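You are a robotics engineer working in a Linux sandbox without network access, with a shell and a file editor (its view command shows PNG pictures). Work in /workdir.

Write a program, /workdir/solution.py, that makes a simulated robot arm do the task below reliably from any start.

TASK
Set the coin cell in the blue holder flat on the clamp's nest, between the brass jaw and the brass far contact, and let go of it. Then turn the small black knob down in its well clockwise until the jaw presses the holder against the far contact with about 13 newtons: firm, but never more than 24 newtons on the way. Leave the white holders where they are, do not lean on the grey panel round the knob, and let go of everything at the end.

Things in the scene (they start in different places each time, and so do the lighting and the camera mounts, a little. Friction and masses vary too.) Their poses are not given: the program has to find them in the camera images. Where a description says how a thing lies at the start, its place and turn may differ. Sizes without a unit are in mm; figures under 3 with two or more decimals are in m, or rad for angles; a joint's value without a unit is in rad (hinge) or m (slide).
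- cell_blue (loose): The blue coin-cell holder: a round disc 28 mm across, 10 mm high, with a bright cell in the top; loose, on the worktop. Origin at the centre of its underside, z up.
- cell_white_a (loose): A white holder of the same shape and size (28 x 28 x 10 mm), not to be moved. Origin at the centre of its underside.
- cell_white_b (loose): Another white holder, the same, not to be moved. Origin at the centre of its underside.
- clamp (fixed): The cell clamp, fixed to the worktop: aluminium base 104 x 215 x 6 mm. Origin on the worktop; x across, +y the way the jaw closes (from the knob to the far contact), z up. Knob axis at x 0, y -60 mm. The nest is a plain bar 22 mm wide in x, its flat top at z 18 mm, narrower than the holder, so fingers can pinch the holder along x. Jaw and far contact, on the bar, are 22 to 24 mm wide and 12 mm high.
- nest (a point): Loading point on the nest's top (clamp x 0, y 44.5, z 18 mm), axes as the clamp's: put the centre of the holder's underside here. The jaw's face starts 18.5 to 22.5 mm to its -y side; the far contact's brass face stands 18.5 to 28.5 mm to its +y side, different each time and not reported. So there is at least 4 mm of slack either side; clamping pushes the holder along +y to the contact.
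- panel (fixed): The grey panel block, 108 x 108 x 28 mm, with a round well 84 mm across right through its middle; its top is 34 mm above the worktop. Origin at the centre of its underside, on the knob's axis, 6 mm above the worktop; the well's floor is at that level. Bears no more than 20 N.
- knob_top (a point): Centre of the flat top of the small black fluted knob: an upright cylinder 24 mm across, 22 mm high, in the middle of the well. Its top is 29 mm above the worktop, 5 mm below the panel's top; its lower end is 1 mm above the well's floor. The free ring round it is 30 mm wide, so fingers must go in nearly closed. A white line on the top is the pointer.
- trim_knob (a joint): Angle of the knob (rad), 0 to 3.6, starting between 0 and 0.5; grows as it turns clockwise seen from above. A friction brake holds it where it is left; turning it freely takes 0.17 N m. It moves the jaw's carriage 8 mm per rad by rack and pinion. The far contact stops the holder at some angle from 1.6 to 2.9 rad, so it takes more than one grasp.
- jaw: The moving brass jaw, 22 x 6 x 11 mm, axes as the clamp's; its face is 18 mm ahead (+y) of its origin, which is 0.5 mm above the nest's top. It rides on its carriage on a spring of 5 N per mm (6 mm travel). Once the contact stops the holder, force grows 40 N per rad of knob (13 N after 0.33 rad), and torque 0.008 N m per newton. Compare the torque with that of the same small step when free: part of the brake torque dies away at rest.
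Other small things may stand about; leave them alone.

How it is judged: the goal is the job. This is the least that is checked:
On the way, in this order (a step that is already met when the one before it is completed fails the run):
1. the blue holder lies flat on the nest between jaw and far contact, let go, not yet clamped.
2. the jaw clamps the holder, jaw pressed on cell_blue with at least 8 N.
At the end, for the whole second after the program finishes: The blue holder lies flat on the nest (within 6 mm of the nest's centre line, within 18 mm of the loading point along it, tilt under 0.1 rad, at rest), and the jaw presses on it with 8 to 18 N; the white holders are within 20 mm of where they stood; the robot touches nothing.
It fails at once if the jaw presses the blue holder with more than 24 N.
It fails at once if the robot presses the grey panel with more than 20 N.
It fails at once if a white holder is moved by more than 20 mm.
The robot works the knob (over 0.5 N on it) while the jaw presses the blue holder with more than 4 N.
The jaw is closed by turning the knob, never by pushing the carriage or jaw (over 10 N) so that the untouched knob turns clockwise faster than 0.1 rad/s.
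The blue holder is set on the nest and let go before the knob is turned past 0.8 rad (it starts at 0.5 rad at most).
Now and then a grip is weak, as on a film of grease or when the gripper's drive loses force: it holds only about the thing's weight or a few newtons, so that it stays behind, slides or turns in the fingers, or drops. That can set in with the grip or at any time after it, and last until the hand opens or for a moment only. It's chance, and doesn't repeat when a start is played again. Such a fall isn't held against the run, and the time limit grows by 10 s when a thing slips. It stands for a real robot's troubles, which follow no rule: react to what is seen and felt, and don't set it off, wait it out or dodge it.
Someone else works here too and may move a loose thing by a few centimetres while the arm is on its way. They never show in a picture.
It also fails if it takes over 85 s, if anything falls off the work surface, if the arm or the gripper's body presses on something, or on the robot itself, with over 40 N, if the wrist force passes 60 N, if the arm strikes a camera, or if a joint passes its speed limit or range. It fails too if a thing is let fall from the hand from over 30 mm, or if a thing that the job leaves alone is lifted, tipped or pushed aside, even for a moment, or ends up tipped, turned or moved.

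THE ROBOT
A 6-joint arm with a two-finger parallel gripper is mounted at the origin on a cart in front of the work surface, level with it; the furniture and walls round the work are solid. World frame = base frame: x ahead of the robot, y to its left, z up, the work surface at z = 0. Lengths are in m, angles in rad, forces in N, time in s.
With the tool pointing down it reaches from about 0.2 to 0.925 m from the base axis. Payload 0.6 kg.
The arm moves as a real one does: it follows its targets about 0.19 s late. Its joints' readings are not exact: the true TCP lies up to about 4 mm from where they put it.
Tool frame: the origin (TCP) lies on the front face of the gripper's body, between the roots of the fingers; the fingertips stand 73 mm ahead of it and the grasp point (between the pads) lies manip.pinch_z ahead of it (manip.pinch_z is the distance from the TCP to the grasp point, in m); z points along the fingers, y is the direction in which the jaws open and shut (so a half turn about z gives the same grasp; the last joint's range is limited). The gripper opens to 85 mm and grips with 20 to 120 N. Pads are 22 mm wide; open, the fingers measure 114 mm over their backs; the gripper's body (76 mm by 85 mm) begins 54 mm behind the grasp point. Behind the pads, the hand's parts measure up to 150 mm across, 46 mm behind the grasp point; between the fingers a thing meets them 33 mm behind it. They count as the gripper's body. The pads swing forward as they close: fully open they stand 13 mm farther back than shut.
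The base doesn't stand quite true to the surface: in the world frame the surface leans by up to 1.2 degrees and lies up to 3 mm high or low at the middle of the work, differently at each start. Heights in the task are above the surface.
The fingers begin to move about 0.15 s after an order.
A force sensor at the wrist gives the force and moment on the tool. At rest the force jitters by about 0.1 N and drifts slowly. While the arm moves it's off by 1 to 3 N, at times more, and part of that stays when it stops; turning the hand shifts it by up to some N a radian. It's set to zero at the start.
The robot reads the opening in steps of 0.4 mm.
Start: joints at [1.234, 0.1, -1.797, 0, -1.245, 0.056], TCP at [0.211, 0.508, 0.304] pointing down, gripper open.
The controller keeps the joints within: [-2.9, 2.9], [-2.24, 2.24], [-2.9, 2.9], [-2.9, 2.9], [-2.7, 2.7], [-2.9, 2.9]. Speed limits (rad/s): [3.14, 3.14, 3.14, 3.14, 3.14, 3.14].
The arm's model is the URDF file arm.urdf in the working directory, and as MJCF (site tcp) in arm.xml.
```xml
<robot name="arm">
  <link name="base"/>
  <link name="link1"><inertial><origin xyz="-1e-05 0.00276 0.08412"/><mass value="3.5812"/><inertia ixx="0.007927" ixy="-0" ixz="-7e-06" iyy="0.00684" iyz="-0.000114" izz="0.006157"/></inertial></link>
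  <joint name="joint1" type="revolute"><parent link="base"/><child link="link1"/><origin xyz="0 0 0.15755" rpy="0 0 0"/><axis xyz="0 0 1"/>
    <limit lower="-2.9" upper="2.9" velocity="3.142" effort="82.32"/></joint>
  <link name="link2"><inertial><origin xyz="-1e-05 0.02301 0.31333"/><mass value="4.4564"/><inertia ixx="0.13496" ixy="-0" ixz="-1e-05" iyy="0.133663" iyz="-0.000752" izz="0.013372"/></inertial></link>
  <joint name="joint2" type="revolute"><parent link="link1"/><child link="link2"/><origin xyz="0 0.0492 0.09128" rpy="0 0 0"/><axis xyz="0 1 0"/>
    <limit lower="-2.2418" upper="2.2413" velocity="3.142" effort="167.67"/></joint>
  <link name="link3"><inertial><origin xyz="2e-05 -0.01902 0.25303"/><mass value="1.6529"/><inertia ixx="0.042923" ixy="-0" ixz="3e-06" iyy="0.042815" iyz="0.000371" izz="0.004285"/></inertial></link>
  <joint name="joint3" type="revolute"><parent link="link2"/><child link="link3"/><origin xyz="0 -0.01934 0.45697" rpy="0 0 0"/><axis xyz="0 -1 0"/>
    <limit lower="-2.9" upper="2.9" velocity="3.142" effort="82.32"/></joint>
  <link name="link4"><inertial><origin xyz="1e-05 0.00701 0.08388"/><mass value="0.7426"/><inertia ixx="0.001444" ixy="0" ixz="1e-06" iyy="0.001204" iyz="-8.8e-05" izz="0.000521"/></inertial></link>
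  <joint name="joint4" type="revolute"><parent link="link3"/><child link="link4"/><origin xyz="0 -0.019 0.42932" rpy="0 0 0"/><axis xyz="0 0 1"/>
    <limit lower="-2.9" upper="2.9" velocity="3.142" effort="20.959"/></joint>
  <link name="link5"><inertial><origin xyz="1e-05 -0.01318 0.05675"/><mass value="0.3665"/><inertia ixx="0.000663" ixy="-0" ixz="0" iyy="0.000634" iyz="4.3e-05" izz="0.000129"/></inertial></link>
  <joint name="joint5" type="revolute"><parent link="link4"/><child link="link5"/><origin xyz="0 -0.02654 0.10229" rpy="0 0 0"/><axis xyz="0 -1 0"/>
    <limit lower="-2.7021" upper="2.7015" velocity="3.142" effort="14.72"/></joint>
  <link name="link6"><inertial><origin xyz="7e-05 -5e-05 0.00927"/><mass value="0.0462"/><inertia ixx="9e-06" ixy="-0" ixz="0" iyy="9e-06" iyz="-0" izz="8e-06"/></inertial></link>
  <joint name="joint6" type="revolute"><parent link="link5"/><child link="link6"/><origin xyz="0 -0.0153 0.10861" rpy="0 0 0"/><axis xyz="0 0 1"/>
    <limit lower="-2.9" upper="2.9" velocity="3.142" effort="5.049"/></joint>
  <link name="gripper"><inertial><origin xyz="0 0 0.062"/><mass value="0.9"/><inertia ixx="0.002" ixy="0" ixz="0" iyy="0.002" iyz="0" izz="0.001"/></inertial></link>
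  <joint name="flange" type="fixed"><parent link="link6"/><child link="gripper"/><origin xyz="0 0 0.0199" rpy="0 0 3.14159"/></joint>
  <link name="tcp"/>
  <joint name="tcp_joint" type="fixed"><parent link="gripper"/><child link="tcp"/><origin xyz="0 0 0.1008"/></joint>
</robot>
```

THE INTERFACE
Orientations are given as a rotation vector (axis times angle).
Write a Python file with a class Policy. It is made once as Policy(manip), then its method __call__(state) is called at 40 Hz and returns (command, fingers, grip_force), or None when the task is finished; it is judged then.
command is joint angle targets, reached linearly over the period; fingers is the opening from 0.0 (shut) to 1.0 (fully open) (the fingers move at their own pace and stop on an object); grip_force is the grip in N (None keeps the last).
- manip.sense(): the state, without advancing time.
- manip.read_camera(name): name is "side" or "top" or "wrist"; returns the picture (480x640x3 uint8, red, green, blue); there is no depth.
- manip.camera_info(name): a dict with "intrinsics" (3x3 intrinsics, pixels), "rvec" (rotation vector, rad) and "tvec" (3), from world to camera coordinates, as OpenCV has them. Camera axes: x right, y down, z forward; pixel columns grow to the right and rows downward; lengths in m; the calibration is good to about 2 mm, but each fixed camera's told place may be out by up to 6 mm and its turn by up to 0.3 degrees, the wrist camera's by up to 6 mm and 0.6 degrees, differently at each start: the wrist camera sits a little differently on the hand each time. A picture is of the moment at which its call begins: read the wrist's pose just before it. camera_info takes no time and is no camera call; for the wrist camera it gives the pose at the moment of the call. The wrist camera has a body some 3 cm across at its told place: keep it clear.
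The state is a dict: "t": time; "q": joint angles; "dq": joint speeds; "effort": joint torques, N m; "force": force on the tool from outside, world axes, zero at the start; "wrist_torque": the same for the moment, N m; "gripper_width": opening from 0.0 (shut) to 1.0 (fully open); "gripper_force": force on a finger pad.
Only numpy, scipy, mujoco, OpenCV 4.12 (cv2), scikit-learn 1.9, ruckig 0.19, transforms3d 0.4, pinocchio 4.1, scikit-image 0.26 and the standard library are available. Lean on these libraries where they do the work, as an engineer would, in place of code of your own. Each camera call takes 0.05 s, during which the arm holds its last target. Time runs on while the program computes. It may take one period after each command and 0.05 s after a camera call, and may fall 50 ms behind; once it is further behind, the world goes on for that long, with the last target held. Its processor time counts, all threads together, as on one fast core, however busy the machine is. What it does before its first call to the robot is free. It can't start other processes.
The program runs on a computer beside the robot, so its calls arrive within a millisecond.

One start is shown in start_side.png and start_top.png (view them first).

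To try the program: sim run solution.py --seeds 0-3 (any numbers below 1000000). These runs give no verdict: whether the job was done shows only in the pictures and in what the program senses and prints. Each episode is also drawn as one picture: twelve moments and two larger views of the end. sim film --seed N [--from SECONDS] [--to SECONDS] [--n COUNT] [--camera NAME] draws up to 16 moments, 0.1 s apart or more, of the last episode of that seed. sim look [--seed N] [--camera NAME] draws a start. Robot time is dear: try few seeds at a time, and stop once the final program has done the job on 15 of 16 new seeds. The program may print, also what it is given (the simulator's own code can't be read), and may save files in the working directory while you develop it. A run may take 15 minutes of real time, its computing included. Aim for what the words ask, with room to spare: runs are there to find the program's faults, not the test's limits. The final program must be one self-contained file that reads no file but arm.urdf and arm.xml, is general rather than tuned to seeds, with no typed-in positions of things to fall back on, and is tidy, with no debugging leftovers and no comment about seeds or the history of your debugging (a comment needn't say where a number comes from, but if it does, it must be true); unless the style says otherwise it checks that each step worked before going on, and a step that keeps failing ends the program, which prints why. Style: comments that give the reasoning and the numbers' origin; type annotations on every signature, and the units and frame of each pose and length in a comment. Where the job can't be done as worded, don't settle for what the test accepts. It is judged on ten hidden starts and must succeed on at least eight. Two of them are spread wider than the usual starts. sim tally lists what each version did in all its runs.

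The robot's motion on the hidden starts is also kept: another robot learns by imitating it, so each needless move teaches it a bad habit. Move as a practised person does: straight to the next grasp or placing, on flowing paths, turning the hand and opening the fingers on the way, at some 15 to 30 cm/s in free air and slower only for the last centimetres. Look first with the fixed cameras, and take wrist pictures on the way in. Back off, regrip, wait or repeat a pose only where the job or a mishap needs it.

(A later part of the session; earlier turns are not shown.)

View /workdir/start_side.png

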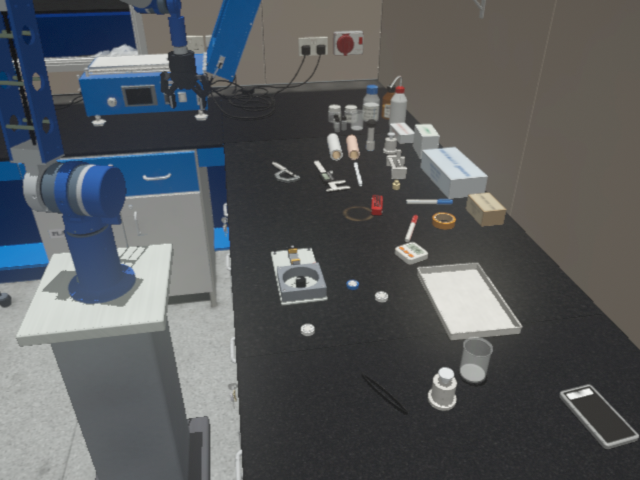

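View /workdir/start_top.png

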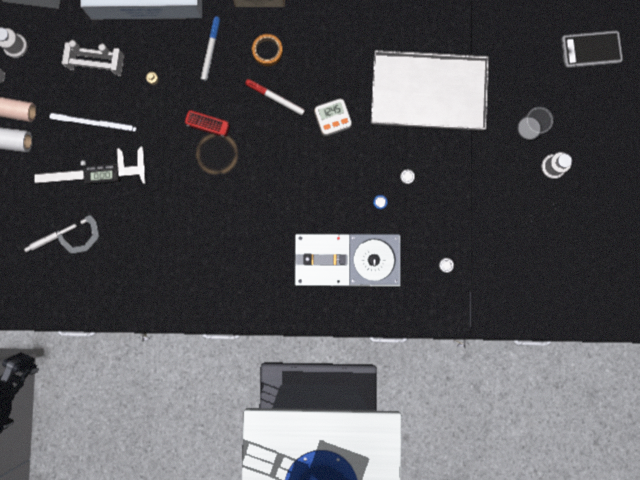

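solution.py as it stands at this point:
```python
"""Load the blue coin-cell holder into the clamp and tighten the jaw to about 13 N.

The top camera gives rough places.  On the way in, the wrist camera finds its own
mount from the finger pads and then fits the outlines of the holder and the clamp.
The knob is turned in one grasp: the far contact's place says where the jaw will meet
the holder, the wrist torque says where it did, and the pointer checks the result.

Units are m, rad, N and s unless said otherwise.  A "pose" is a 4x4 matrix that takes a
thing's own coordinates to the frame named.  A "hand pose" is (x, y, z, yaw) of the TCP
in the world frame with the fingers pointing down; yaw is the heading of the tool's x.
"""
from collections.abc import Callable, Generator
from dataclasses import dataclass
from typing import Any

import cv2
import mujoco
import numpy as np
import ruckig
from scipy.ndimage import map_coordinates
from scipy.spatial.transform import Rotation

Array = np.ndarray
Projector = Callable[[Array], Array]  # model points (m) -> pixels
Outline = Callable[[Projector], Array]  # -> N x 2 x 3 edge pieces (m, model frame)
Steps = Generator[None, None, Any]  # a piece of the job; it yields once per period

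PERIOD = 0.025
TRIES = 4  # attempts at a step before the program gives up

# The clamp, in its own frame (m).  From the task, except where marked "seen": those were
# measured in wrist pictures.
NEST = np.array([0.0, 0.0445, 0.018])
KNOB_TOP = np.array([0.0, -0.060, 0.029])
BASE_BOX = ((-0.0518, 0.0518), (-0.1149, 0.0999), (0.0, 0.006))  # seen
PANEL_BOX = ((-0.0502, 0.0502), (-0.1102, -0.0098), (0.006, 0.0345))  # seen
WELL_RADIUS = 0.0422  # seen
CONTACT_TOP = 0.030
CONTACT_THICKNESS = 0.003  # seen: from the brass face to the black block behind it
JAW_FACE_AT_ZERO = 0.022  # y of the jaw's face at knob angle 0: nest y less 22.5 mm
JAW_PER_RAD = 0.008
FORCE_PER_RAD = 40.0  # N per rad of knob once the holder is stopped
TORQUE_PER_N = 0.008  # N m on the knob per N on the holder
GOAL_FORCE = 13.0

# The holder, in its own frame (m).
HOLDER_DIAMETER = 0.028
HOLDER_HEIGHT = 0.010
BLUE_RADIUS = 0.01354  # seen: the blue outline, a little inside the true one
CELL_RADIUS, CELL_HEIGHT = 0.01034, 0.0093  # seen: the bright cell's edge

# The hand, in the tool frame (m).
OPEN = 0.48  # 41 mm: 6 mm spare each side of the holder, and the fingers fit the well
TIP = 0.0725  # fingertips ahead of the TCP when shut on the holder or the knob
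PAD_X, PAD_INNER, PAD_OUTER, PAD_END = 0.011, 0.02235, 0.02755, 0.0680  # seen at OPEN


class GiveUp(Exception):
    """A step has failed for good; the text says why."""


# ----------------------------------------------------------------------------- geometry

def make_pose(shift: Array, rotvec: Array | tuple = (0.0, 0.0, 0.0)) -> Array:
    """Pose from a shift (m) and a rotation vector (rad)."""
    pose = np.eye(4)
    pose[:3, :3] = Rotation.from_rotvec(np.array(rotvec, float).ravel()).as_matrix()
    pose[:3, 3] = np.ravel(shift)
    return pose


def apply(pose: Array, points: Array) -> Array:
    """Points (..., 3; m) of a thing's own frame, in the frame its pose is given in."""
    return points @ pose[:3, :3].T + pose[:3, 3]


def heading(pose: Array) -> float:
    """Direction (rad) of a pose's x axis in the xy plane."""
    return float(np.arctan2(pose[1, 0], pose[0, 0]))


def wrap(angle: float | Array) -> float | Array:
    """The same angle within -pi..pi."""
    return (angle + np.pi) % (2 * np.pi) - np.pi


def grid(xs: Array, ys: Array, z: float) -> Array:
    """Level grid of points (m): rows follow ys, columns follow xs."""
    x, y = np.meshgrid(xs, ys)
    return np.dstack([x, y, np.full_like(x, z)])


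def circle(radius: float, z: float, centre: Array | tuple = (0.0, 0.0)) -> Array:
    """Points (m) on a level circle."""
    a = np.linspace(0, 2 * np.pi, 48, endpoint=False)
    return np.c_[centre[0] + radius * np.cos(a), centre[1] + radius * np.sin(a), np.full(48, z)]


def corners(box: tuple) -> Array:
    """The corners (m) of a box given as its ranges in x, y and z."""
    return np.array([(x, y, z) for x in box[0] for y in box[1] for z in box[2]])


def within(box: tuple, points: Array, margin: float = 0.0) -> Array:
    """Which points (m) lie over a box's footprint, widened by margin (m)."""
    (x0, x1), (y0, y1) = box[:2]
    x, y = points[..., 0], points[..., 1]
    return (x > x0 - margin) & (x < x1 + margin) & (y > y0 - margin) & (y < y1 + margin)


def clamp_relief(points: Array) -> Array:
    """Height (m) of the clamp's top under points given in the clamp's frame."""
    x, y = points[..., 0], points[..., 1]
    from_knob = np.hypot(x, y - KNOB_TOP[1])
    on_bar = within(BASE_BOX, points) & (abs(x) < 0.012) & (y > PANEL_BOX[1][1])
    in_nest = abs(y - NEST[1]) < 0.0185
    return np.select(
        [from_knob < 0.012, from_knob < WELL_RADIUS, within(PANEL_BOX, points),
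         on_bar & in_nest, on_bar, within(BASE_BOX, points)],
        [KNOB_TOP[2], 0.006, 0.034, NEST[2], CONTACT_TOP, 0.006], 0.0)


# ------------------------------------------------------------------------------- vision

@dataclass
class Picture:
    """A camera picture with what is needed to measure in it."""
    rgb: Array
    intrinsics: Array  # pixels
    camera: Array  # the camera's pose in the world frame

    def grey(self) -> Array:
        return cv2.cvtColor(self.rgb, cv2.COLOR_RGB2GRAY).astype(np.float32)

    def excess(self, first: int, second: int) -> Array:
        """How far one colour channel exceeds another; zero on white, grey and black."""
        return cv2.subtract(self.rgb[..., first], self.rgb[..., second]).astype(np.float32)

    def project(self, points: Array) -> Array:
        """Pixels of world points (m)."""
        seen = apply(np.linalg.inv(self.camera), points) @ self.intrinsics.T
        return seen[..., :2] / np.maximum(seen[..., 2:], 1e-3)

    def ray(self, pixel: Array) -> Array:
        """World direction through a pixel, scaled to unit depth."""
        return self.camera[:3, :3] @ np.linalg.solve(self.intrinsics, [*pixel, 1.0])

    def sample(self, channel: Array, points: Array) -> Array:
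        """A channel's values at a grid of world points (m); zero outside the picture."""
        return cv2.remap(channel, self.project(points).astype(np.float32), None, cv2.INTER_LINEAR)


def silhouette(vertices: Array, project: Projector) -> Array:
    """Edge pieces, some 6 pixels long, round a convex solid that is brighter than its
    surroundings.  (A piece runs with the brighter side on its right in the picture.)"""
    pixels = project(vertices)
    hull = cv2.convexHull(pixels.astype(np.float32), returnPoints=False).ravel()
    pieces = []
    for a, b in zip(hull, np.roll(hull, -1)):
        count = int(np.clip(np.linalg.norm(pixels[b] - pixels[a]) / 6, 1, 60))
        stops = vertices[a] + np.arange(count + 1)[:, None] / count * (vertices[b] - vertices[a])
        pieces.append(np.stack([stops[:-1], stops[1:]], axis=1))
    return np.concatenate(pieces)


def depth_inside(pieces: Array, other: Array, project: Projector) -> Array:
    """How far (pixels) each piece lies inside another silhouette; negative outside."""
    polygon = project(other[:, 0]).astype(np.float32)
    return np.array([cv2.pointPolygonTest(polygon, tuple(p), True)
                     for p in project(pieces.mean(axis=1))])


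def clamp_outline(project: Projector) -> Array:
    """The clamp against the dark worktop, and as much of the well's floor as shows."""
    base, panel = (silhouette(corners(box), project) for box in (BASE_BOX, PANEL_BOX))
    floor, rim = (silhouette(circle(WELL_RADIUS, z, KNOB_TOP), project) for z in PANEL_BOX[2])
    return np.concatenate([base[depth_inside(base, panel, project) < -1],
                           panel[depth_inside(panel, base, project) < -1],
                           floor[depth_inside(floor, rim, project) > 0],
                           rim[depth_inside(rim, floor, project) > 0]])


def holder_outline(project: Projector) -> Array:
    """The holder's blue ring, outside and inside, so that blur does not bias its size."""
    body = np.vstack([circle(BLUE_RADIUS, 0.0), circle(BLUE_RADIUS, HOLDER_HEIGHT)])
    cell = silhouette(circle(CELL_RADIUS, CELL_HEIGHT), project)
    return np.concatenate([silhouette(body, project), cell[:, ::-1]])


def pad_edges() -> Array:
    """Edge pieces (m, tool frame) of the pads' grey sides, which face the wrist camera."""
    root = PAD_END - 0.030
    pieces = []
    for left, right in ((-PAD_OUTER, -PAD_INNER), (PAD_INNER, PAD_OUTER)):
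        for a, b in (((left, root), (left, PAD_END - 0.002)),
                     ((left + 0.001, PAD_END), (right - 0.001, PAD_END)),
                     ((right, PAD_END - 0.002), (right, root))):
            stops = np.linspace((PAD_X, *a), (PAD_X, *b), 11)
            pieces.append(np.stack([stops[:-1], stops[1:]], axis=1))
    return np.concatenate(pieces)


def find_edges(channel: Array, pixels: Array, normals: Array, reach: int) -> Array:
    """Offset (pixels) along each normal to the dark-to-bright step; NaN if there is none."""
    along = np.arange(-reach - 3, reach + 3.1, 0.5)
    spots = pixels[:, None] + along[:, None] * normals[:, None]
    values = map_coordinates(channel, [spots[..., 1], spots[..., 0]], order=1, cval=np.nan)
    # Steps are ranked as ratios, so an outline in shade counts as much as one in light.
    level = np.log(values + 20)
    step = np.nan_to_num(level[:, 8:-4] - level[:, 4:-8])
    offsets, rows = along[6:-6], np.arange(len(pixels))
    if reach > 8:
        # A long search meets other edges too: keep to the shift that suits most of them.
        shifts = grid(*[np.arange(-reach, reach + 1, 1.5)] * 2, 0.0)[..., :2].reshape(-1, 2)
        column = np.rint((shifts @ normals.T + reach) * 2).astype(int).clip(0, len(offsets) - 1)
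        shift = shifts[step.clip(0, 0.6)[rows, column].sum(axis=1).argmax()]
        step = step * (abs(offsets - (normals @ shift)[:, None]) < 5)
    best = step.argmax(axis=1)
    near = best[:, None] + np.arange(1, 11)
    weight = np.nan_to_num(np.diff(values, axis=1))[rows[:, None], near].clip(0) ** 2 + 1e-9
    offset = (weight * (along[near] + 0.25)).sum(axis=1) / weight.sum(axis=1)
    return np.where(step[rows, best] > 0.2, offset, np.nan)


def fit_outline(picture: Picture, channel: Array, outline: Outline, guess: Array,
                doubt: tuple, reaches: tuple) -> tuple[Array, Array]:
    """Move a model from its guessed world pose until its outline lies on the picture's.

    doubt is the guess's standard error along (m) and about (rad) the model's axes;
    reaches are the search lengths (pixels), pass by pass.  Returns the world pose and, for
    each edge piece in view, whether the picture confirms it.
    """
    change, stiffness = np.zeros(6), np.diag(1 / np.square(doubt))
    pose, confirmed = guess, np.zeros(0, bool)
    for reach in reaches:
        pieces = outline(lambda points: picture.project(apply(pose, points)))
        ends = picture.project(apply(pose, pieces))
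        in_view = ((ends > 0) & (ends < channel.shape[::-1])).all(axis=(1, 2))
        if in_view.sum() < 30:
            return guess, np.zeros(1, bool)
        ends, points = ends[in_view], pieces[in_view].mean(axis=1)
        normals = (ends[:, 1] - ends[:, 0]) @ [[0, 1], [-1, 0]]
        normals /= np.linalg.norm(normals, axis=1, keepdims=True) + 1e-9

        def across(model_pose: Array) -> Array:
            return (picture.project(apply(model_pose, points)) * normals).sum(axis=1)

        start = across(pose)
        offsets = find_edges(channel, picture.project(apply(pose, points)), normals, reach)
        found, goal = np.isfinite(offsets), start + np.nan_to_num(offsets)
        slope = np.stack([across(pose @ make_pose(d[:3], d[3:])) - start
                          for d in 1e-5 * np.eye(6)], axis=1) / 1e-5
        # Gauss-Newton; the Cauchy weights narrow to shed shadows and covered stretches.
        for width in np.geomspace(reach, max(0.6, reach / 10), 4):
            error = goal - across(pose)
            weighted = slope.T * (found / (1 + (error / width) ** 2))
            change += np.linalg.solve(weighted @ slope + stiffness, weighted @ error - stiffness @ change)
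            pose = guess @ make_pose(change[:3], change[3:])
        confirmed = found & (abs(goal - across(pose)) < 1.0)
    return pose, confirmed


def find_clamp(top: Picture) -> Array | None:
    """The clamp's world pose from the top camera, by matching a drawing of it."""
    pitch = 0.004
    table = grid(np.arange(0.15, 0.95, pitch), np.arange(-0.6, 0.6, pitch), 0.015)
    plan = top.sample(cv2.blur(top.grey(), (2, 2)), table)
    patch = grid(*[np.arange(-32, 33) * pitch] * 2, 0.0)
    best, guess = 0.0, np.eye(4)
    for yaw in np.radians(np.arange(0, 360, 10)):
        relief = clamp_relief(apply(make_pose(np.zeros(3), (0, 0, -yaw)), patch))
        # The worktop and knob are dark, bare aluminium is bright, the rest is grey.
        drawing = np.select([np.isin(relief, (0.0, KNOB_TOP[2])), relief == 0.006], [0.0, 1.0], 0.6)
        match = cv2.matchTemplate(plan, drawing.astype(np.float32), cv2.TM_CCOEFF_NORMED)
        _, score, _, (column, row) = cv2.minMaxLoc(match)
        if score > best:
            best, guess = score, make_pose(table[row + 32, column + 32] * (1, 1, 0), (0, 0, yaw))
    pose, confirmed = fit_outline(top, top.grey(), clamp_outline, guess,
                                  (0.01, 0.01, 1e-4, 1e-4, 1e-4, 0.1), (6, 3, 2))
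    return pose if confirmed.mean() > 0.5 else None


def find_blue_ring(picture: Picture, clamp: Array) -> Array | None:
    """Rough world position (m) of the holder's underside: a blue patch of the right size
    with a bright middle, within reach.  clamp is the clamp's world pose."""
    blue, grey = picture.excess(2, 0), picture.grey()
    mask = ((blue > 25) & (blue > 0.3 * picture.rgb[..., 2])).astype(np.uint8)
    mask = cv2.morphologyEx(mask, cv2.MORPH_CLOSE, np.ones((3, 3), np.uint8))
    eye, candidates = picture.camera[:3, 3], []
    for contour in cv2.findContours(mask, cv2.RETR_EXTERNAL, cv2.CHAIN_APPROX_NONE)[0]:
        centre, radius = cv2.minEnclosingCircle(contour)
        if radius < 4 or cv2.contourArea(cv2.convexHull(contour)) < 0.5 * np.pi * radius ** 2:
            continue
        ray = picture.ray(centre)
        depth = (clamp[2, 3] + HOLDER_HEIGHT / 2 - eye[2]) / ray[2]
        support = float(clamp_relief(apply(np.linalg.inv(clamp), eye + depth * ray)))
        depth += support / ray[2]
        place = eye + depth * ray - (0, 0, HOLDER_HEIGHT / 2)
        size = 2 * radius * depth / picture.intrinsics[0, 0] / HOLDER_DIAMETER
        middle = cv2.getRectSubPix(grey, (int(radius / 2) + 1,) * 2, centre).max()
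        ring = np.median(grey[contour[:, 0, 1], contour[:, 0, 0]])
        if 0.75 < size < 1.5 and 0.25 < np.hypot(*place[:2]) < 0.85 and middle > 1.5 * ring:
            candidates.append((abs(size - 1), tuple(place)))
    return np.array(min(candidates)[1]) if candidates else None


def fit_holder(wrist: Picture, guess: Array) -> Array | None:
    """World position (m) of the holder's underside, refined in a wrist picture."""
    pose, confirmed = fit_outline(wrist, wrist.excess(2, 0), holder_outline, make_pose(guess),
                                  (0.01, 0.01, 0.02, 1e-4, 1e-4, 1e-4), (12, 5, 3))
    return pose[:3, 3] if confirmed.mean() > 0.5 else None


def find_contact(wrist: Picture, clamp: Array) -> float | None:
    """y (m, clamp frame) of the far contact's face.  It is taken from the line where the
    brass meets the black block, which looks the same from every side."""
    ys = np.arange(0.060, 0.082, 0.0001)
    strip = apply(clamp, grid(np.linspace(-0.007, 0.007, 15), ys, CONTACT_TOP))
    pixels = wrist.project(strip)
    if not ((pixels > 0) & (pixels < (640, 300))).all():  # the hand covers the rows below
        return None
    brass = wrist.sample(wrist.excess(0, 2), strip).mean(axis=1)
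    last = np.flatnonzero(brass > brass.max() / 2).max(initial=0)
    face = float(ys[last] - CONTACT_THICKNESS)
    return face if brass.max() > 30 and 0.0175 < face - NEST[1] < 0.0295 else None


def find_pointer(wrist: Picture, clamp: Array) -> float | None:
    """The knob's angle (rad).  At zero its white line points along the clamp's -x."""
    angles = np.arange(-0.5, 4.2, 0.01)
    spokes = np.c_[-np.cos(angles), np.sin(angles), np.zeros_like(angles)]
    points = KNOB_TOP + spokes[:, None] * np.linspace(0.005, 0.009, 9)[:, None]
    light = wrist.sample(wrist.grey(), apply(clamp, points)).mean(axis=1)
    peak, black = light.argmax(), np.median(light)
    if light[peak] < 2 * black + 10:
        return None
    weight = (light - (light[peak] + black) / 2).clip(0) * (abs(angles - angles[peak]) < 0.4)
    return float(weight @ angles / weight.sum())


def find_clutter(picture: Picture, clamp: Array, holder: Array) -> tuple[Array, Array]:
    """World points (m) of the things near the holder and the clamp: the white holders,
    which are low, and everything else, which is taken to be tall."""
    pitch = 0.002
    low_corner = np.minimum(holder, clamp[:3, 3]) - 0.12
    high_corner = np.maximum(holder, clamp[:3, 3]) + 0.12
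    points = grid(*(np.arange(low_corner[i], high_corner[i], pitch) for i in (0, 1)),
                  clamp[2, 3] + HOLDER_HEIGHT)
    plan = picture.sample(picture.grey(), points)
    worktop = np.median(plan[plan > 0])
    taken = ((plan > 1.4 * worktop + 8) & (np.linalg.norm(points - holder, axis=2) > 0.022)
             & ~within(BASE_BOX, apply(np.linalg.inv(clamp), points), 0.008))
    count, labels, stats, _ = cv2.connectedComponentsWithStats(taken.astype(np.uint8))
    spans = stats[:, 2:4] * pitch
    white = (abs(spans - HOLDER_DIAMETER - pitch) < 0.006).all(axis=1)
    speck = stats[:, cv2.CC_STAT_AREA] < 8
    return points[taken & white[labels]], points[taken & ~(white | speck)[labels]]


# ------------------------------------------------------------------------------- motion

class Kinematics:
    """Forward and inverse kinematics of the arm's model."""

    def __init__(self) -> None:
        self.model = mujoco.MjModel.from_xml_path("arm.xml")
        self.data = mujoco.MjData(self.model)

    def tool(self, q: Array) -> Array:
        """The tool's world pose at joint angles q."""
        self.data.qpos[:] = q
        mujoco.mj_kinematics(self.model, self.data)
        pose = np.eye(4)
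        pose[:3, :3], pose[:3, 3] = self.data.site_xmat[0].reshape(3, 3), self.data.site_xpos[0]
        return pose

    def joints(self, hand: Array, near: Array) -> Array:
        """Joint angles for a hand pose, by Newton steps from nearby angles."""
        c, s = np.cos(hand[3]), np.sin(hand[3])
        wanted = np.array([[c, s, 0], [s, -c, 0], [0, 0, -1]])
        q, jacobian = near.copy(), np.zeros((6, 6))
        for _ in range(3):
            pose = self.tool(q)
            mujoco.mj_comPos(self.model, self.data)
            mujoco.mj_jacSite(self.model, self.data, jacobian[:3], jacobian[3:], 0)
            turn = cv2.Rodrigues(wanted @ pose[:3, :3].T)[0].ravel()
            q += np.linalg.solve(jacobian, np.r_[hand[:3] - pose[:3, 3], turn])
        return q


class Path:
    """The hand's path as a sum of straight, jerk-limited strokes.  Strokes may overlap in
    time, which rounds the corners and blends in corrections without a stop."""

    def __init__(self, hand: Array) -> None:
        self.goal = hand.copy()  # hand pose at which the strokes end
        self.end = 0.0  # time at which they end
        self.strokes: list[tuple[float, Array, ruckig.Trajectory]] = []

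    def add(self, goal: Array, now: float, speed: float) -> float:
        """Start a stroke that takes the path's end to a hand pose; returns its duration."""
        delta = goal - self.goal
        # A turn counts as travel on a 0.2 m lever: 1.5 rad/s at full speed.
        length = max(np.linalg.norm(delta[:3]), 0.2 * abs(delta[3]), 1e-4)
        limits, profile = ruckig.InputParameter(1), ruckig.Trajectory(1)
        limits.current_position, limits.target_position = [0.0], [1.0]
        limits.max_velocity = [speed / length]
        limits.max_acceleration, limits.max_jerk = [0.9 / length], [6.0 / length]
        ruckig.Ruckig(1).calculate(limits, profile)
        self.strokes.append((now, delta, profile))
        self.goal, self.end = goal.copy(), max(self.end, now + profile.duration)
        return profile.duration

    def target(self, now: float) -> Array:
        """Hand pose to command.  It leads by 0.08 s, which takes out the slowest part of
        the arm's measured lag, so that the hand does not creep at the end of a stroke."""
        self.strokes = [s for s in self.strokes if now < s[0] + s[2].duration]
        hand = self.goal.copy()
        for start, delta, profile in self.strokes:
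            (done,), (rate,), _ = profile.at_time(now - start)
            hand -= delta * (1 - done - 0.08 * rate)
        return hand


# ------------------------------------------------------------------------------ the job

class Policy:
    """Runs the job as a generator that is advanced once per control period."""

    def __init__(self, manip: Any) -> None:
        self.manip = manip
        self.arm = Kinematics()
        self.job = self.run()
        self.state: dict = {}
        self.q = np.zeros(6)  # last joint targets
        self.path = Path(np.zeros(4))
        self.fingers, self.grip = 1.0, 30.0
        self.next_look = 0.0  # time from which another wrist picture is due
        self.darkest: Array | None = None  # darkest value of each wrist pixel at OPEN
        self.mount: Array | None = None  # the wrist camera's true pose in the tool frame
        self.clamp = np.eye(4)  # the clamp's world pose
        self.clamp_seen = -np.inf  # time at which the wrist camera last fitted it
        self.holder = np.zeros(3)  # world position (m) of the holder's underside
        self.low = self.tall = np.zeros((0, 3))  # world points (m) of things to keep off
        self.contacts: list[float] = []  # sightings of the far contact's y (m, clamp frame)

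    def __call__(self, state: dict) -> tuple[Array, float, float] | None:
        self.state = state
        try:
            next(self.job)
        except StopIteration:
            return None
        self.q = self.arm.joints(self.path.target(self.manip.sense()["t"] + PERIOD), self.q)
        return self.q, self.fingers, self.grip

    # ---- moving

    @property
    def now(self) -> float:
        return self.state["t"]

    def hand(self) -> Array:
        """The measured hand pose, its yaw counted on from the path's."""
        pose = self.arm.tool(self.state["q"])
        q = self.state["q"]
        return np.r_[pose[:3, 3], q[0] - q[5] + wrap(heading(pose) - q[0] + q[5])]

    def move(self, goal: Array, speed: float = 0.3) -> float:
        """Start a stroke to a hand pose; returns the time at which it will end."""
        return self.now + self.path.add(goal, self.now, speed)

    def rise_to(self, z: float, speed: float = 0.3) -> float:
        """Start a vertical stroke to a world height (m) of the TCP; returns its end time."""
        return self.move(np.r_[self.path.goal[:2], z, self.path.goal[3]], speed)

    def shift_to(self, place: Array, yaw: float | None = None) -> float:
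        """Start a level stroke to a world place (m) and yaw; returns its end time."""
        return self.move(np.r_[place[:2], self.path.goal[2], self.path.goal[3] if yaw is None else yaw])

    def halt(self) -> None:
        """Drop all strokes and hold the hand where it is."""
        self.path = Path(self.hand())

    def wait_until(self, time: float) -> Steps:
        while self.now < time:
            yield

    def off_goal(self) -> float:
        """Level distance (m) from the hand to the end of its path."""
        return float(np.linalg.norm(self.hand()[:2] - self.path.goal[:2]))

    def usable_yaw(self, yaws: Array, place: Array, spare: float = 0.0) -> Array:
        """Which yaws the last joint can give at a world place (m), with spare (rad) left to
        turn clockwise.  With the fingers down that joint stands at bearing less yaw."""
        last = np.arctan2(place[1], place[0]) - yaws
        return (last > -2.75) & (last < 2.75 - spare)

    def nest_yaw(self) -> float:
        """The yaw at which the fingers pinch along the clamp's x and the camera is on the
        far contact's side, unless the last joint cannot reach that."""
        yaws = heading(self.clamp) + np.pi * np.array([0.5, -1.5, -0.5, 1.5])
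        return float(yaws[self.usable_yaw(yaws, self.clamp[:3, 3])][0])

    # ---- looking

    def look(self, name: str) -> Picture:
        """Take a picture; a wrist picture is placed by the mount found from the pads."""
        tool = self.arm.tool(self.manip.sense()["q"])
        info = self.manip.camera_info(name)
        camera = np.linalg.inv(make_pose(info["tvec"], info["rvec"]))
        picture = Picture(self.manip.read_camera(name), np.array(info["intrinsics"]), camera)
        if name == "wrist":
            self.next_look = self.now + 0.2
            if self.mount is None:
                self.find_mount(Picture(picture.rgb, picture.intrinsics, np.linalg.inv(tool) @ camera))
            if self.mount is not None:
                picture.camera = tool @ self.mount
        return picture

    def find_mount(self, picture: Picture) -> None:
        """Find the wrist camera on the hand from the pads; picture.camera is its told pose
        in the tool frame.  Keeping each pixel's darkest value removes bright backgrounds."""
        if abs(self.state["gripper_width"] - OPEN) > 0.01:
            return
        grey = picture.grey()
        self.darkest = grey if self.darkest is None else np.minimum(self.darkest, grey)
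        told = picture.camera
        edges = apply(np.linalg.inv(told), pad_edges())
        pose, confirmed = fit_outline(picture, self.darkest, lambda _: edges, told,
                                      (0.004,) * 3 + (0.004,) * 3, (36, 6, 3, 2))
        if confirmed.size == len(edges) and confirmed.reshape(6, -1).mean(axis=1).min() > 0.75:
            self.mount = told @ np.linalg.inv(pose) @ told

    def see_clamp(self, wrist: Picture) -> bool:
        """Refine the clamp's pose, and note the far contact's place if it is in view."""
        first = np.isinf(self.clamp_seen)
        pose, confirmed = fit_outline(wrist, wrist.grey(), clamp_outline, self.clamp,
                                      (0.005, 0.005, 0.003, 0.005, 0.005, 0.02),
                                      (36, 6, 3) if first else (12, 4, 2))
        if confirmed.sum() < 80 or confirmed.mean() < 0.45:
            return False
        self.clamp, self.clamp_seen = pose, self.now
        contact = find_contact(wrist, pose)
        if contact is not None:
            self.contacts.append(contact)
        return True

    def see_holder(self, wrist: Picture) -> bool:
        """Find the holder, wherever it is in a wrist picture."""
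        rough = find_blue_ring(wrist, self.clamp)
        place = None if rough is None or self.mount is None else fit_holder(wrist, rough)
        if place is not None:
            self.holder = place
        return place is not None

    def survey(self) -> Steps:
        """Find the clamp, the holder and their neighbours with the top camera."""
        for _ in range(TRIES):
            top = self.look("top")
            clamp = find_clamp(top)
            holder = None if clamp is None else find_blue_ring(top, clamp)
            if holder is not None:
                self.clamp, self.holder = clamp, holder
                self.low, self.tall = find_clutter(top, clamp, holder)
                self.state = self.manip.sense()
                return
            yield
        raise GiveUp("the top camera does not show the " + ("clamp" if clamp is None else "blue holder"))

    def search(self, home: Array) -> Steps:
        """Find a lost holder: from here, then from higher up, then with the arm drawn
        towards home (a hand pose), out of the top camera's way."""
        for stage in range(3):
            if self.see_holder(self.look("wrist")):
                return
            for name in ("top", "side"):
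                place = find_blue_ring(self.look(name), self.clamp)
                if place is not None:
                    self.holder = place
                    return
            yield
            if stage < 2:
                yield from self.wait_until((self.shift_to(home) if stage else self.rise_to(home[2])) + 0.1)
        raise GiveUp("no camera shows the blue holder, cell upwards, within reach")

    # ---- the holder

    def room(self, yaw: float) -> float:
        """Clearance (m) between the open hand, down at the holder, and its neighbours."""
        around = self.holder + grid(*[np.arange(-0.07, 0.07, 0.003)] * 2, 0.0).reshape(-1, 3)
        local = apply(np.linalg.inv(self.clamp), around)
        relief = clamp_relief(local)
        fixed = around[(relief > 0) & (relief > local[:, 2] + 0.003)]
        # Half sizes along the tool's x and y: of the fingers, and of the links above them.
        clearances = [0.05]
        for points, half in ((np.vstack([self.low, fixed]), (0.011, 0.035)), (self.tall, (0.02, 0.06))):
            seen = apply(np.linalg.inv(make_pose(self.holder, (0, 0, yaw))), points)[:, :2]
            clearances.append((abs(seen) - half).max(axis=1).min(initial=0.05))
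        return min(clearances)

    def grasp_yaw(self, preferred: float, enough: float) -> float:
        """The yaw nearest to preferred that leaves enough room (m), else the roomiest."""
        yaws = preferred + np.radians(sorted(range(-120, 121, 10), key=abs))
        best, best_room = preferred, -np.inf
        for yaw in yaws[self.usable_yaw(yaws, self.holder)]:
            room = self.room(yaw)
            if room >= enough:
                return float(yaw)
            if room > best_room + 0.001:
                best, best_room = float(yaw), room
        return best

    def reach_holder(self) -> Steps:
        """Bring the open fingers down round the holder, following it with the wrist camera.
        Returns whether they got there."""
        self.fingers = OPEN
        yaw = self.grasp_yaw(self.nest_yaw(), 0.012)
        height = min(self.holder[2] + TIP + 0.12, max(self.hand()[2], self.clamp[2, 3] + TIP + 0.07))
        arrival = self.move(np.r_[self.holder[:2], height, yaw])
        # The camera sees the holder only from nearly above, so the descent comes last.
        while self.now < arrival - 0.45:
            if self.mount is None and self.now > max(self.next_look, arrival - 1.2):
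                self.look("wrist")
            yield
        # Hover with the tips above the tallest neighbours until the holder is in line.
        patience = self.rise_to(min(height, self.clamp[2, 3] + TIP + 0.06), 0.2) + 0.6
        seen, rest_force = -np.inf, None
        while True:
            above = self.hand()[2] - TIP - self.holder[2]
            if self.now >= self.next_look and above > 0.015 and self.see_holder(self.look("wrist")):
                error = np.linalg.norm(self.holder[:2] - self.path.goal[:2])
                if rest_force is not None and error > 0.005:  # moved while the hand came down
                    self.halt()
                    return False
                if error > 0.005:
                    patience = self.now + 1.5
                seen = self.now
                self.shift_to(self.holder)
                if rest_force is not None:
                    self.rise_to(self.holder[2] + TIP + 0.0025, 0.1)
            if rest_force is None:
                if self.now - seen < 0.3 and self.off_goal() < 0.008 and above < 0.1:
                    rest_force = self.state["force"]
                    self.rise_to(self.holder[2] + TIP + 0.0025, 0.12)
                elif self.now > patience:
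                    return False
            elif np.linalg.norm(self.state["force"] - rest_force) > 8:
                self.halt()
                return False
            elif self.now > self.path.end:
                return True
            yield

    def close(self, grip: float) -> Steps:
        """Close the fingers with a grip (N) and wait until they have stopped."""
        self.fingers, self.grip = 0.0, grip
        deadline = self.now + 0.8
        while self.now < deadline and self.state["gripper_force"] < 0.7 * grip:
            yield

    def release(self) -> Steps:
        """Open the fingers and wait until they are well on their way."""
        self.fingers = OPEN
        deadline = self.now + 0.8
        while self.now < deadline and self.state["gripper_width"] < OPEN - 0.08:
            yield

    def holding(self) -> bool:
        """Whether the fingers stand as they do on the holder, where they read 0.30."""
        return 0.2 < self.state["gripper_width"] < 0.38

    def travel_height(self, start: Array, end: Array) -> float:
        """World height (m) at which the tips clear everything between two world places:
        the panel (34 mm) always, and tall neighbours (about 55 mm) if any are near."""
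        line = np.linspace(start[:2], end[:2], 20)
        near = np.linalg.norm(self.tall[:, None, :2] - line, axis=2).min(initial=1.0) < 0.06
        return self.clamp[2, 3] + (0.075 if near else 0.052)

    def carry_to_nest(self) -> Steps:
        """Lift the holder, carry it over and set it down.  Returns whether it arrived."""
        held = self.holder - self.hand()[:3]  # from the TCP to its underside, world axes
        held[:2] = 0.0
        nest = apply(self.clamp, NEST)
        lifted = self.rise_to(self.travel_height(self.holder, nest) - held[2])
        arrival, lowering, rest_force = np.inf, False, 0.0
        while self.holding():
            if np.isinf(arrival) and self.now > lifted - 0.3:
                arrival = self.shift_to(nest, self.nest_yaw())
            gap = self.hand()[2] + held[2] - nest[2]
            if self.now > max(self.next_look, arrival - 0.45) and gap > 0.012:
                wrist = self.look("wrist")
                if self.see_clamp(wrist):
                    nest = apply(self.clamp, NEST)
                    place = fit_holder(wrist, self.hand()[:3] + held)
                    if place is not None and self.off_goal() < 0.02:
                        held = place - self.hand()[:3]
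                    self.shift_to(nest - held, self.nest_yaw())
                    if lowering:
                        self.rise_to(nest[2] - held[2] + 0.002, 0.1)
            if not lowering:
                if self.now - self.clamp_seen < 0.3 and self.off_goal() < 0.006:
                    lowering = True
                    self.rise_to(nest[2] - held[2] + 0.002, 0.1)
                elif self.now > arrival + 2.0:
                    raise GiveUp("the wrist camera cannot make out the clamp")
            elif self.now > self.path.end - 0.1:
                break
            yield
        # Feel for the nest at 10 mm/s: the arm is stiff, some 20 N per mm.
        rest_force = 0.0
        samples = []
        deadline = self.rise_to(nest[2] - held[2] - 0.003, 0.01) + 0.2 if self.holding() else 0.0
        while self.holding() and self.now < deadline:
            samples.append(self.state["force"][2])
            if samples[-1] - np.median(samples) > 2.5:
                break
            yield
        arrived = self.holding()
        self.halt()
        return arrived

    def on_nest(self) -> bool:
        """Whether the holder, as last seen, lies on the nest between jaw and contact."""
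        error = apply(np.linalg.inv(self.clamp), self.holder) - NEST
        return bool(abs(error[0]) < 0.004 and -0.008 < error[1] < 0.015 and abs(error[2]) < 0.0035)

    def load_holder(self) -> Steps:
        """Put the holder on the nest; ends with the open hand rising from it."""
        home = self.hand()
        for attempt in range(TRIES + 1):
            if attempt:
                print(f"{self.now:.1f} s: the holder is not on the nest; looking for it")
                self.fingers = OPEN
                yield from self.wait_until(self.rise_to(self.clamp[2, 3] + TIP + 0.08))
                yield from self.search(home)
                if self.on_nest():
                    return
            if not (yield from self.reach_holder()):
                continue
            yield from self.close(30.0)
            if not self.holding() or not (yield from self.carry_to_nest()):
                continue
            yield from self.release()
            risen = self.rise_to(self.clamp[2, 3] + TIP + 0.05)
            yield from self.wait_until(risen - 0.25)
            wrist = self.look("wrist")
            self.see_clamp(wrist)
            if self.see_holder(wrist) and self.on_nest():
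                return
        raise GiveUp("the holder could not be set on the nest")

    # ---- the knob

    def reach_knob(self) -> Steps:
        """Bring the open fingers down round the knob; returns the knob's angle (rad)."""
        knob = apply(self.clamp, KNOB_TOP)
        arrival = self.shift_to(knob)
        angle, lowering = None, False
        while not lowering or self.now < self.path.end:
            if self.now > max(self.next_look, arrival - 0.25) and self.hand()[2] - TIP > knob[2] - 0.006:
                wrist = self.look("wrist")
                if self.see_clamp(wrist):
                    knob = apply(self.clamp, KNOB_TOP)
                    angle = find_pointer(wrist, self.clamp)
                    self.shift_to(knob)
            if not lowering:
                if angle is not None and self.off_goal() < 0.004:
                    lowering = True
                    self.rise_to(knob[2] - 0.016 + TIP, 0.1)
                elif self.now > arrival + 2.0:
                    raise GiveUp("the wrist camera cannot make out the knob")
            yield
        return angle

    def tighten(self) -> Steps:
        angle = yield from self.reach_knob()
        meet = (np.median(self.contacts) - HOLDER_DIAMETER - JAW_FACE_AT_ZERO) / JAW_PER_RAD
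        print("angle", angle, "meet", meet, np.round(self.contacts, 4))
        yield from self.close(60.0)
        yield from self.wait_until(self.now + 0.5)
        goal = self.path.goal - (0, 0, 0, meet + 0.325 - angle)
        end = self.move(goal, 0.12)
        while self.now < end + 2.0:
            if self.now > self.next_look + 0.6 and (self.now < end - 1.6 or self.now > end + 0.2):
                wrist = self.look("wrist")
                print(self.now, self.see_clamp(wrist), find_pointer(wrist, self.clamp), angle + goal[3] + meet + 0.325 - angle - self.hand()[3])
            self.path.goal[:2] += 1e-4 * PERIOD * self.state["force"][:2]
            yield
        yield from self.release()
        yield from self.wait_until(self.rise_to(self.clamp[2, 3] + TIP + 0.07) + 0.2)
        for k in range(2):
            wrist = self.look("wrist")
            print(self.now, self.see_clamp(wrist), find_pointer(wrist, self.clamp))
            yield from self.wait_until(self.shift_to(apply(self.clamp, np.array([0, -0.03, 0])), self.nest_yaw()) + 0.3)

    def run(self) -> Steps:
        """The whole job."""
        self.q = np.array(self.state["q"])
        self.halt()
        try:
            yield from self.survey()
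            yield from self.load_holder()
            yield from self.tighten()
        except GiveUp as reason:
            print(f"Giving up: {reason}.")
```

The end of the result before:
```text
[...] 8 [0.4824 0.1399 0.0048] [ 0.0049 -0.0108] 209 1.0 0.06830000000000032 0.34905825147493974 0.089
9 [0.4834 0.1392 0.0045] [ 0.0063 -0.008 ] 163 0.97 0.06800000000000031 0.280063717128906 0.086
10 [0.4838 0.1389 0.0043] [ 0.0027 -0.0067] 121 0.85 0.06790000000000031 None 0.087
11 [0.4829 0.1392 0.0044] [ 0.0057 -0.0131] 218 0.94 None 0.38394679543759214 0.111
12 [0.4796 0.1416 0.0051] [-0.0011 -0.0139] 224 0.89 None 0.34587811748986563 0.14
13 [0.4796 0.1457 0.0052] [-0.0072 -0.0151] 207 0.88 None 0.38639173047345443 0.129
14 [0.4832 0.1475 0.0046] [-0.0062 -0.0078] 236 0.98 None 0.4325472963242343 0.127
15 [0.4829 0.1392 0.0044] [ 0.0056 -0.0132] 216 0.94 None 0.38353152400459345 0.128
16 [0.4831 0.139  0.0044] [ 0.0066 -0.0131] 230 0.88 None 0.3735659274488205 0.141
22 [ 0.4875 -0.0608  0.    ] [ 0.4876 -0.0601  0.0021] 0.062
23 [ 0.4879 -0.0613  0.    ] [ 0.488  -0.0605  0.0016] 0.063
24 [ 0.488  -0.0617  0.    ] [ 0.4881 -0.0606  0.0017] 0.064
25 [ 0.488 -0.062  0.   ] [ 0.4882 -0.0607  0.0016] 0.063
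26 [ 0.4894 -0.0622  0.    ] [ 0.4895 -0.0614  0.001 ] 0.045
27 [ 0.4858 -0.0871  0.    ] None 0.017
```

```bash
cd /workdir; python - <<'E'
s=open('solution.py').read()
s=s.replace("from scipy.spatial.transform import Rotation\n","").replace("from scipy.ndimage import map_coordinates\n","")
s=s.replace("Rotation.from_rotvec(np.array(rotvec, float).ravel()).as_matrix()","cv2.Rodrigues(np.array(rotvec, float))[0]")
s=s.replace("""    values = map_coordinates(channel, [spots[..., 1], spots[..., 0]], order=1, cval=np.nan)
""","""    values = cv2.remap(channel, spots.astype(np.float32), None, cv2.INTER_LINEAR, borderValue=np.nan)
""")
s=s.replace("PERIOD = 0.025\n","cv2.setNumThreads(1)  # all threads' processor time counts, and the pictures are small\n\nPERIOD = 0.025\n")
s=s.replace("""    pieces = []
    for a, b in zip(hull, np.roll(hull, -1)):
        count = int(np.clip(np.linalg.norm(pixels[b] - pixels[a]) / 6, 1, 60))
        stops = vertices[a] + np.arange(count + 1)[:, None] / count * (vertices[b] - vertices[a])
        pieces.append(np.stack([stops[:-1], stops[1:]], axis=1))
    return np.concatenate(pieces)
""","""    after = np.roll(hull, -1)
    counts = (np.linalg.norm(pixels[after] - pixels[hull], axis=1) / 6).clip(1, 60).astype(int)
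    strides = np.repeat((vertices[after] - vertices[hull]) / counts[:, None], counts, axis=0)
    ends = vertices[hull[0]] + strides.cumsum(axis=0)
    return np.stack([ends - strides, ends], axis=1)
""")
s=s.replace("np.arange(-reach, reach + 1, 1.5)","np.arange(-reach, reach + 1, 2.0)")
open('solution.py','w').write(s)
E
python -m cProfile -s tottime dev/t0.py | sed -n '12,60p'
```

```text
pics/look_11.png [ 0.5309  0.0308 -0.    ] -0.22 [ 0.5369 -0.1553 -0.    ] 194 138 0.101
pics/look_12.png [0.4221 0.2157 0.    ] -0.34 [ 0.518  -0.1499  0.    ] 420 523 0.122
[ 0.4844 -0.0559  0.    ]
5 [0.4842 0.1396 0.0017] [ 0.0012 -0.0006] 69 0.69 0.06870000000000033 None 0.019
6 [0.4825 0.1405 0.0043] [ 0.0063 -0.0076] 197 0.97 0.06800000000000031 0.3428428589485035 0.031
7 [0.4824 0.1399 0.0048] [ 0.0051 -0.0108] 209 1.0 0.06830000000000032 0.34912866683913063 0.035
8 [0.4824 0.1399 0.0048] [ 0.0049 -0.0108] 209 1.0 0.06830000000000032 0.3488357409239687 0.04
9 [0.4834 0.1392 0.0045] [ 0.0063 -0.008 ] 163 0.97 0.06800000000000031 0.2797502435558222 0.038
10 [0.4838 0.1389 0.0043] [ 0.0027 -0.0067] 122 0.86 0.06790000000000031 None 0.052
11 [0.4829 0.1392 0.0044] [ 0.0057 -0.0132] 218 0.94 None 0.3838986307145197 0.058
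12 [0.4796 0.1416 0.0051] [-0.0011 -0.0139] 224 0.89 None 0.34587606950359373 0.066
13 [0.4796 0.1457 0.0052] [-0.0072 -0.0151] 207 0.88 None 0.386340105449432 0.08
14 [0.4832 0.1475 0.0046] [-0.0063 -0.0078] 236 0.98 None 0.43247589438786843 0.069
15 [0.4829 0.1392 0.0044] [ 0.0056 -0.0133] 216 0.94 None 0.38361191118661886 0.055
16 [0.4831 0.139  0.0044] [ 0.0066 -0.0131] 230 0.88 None 0.37354382933423697 0.086
22 [ 0.4875 -0.0608  0.    ] [ 0.4876 -0.0601  0.0021] 0.035
23 [ 0.4879 -0.0613  0.    ] [ 0.488  -0.0605  0.0016] 0.033
24 [ 0.488  -0.0617  0.    ] [ 0.4881 -0.0606  0.0017] 0.032
25 [ 0.488 -0.062  0.   ] [ 0.4882 -0.0607  0.0016] 0.031
26 [ 0.4894 -0.0622  0.    ] [ 0.4895 -0.0614  0.001 ] 0.014
27 [ 0.4858 -0.0871  0.    ] None 0.012
         380597 function calls (377291 primitive calls) in 2.622 seconds

   Ordered by: internal time

   ncalls  tottime  percall  cumtime  percall filename:lineno(function)
      504    0.664    0.001    0.664    0.001 {matchTemplate}
     5255    0.149    0.000    0.149    0.000 solution.py:72(apply)
       13    0.138    0.011    0.138    0.011 {imread}
     2373    0.072    0.000    0.192    0.000 solution.py:139(project)
       96    0.068    0.001    0.134    0.001 solution.py:202(find_edges)
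    29/26    0.062    0.002    0.072    0.003 {built-in method _imp.create_dynamic}
    29/27    0.061    0.002    0.069    0.003 {built-in method _imp.exec_dynamic}
     1600    0.058    0.000    0.058    0.000 solution.py:104(within)
      529    0.056    0.000    0.166    0.000 solution.py:111(clamp_relief)
      141    0.041    0.000    0.041    0.000 {remap}
     1033    0.041    0.000    0.072    0.000 _function_base_impl.py:804(select)
      312    0.039    0.000    0.122    0.000 solution.py:165(depth_inside)
      137    0.038    0.000    0.038    0.000 {built-in method marshal.loads}
    24615    0.038    0.000    0.038    0.000 {pointPolygonTest}
     5376    0.036    0.000    0.036    0.000 {method 'astype' of 'numpy.ndarray' objects}
     2432    0.035    0.000    0.070    0.000 _linalg.py:557(inv)
        1    0.035    0.035    0.035    0.035 {built-in method _pickle.load}
        4    0.035    0.009    0.035    0.009 {built-in method builtins.compile}
       32    0.034    0.001    0.584    0.018 solution.py:224(fit_outline)
       20    0.034    0.002    0.100    0.005 solution.py:282(find_blue_ring)
     2975    0.033    0.000    0.033    0.000 {method 'reduce' of 'numpy.ufunc' objects}
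     1535    0.028    0.000    0.028    0.000 {Rodrigues}
       85    0.026    0.000    0.026    0.000 {cvtColor}
```

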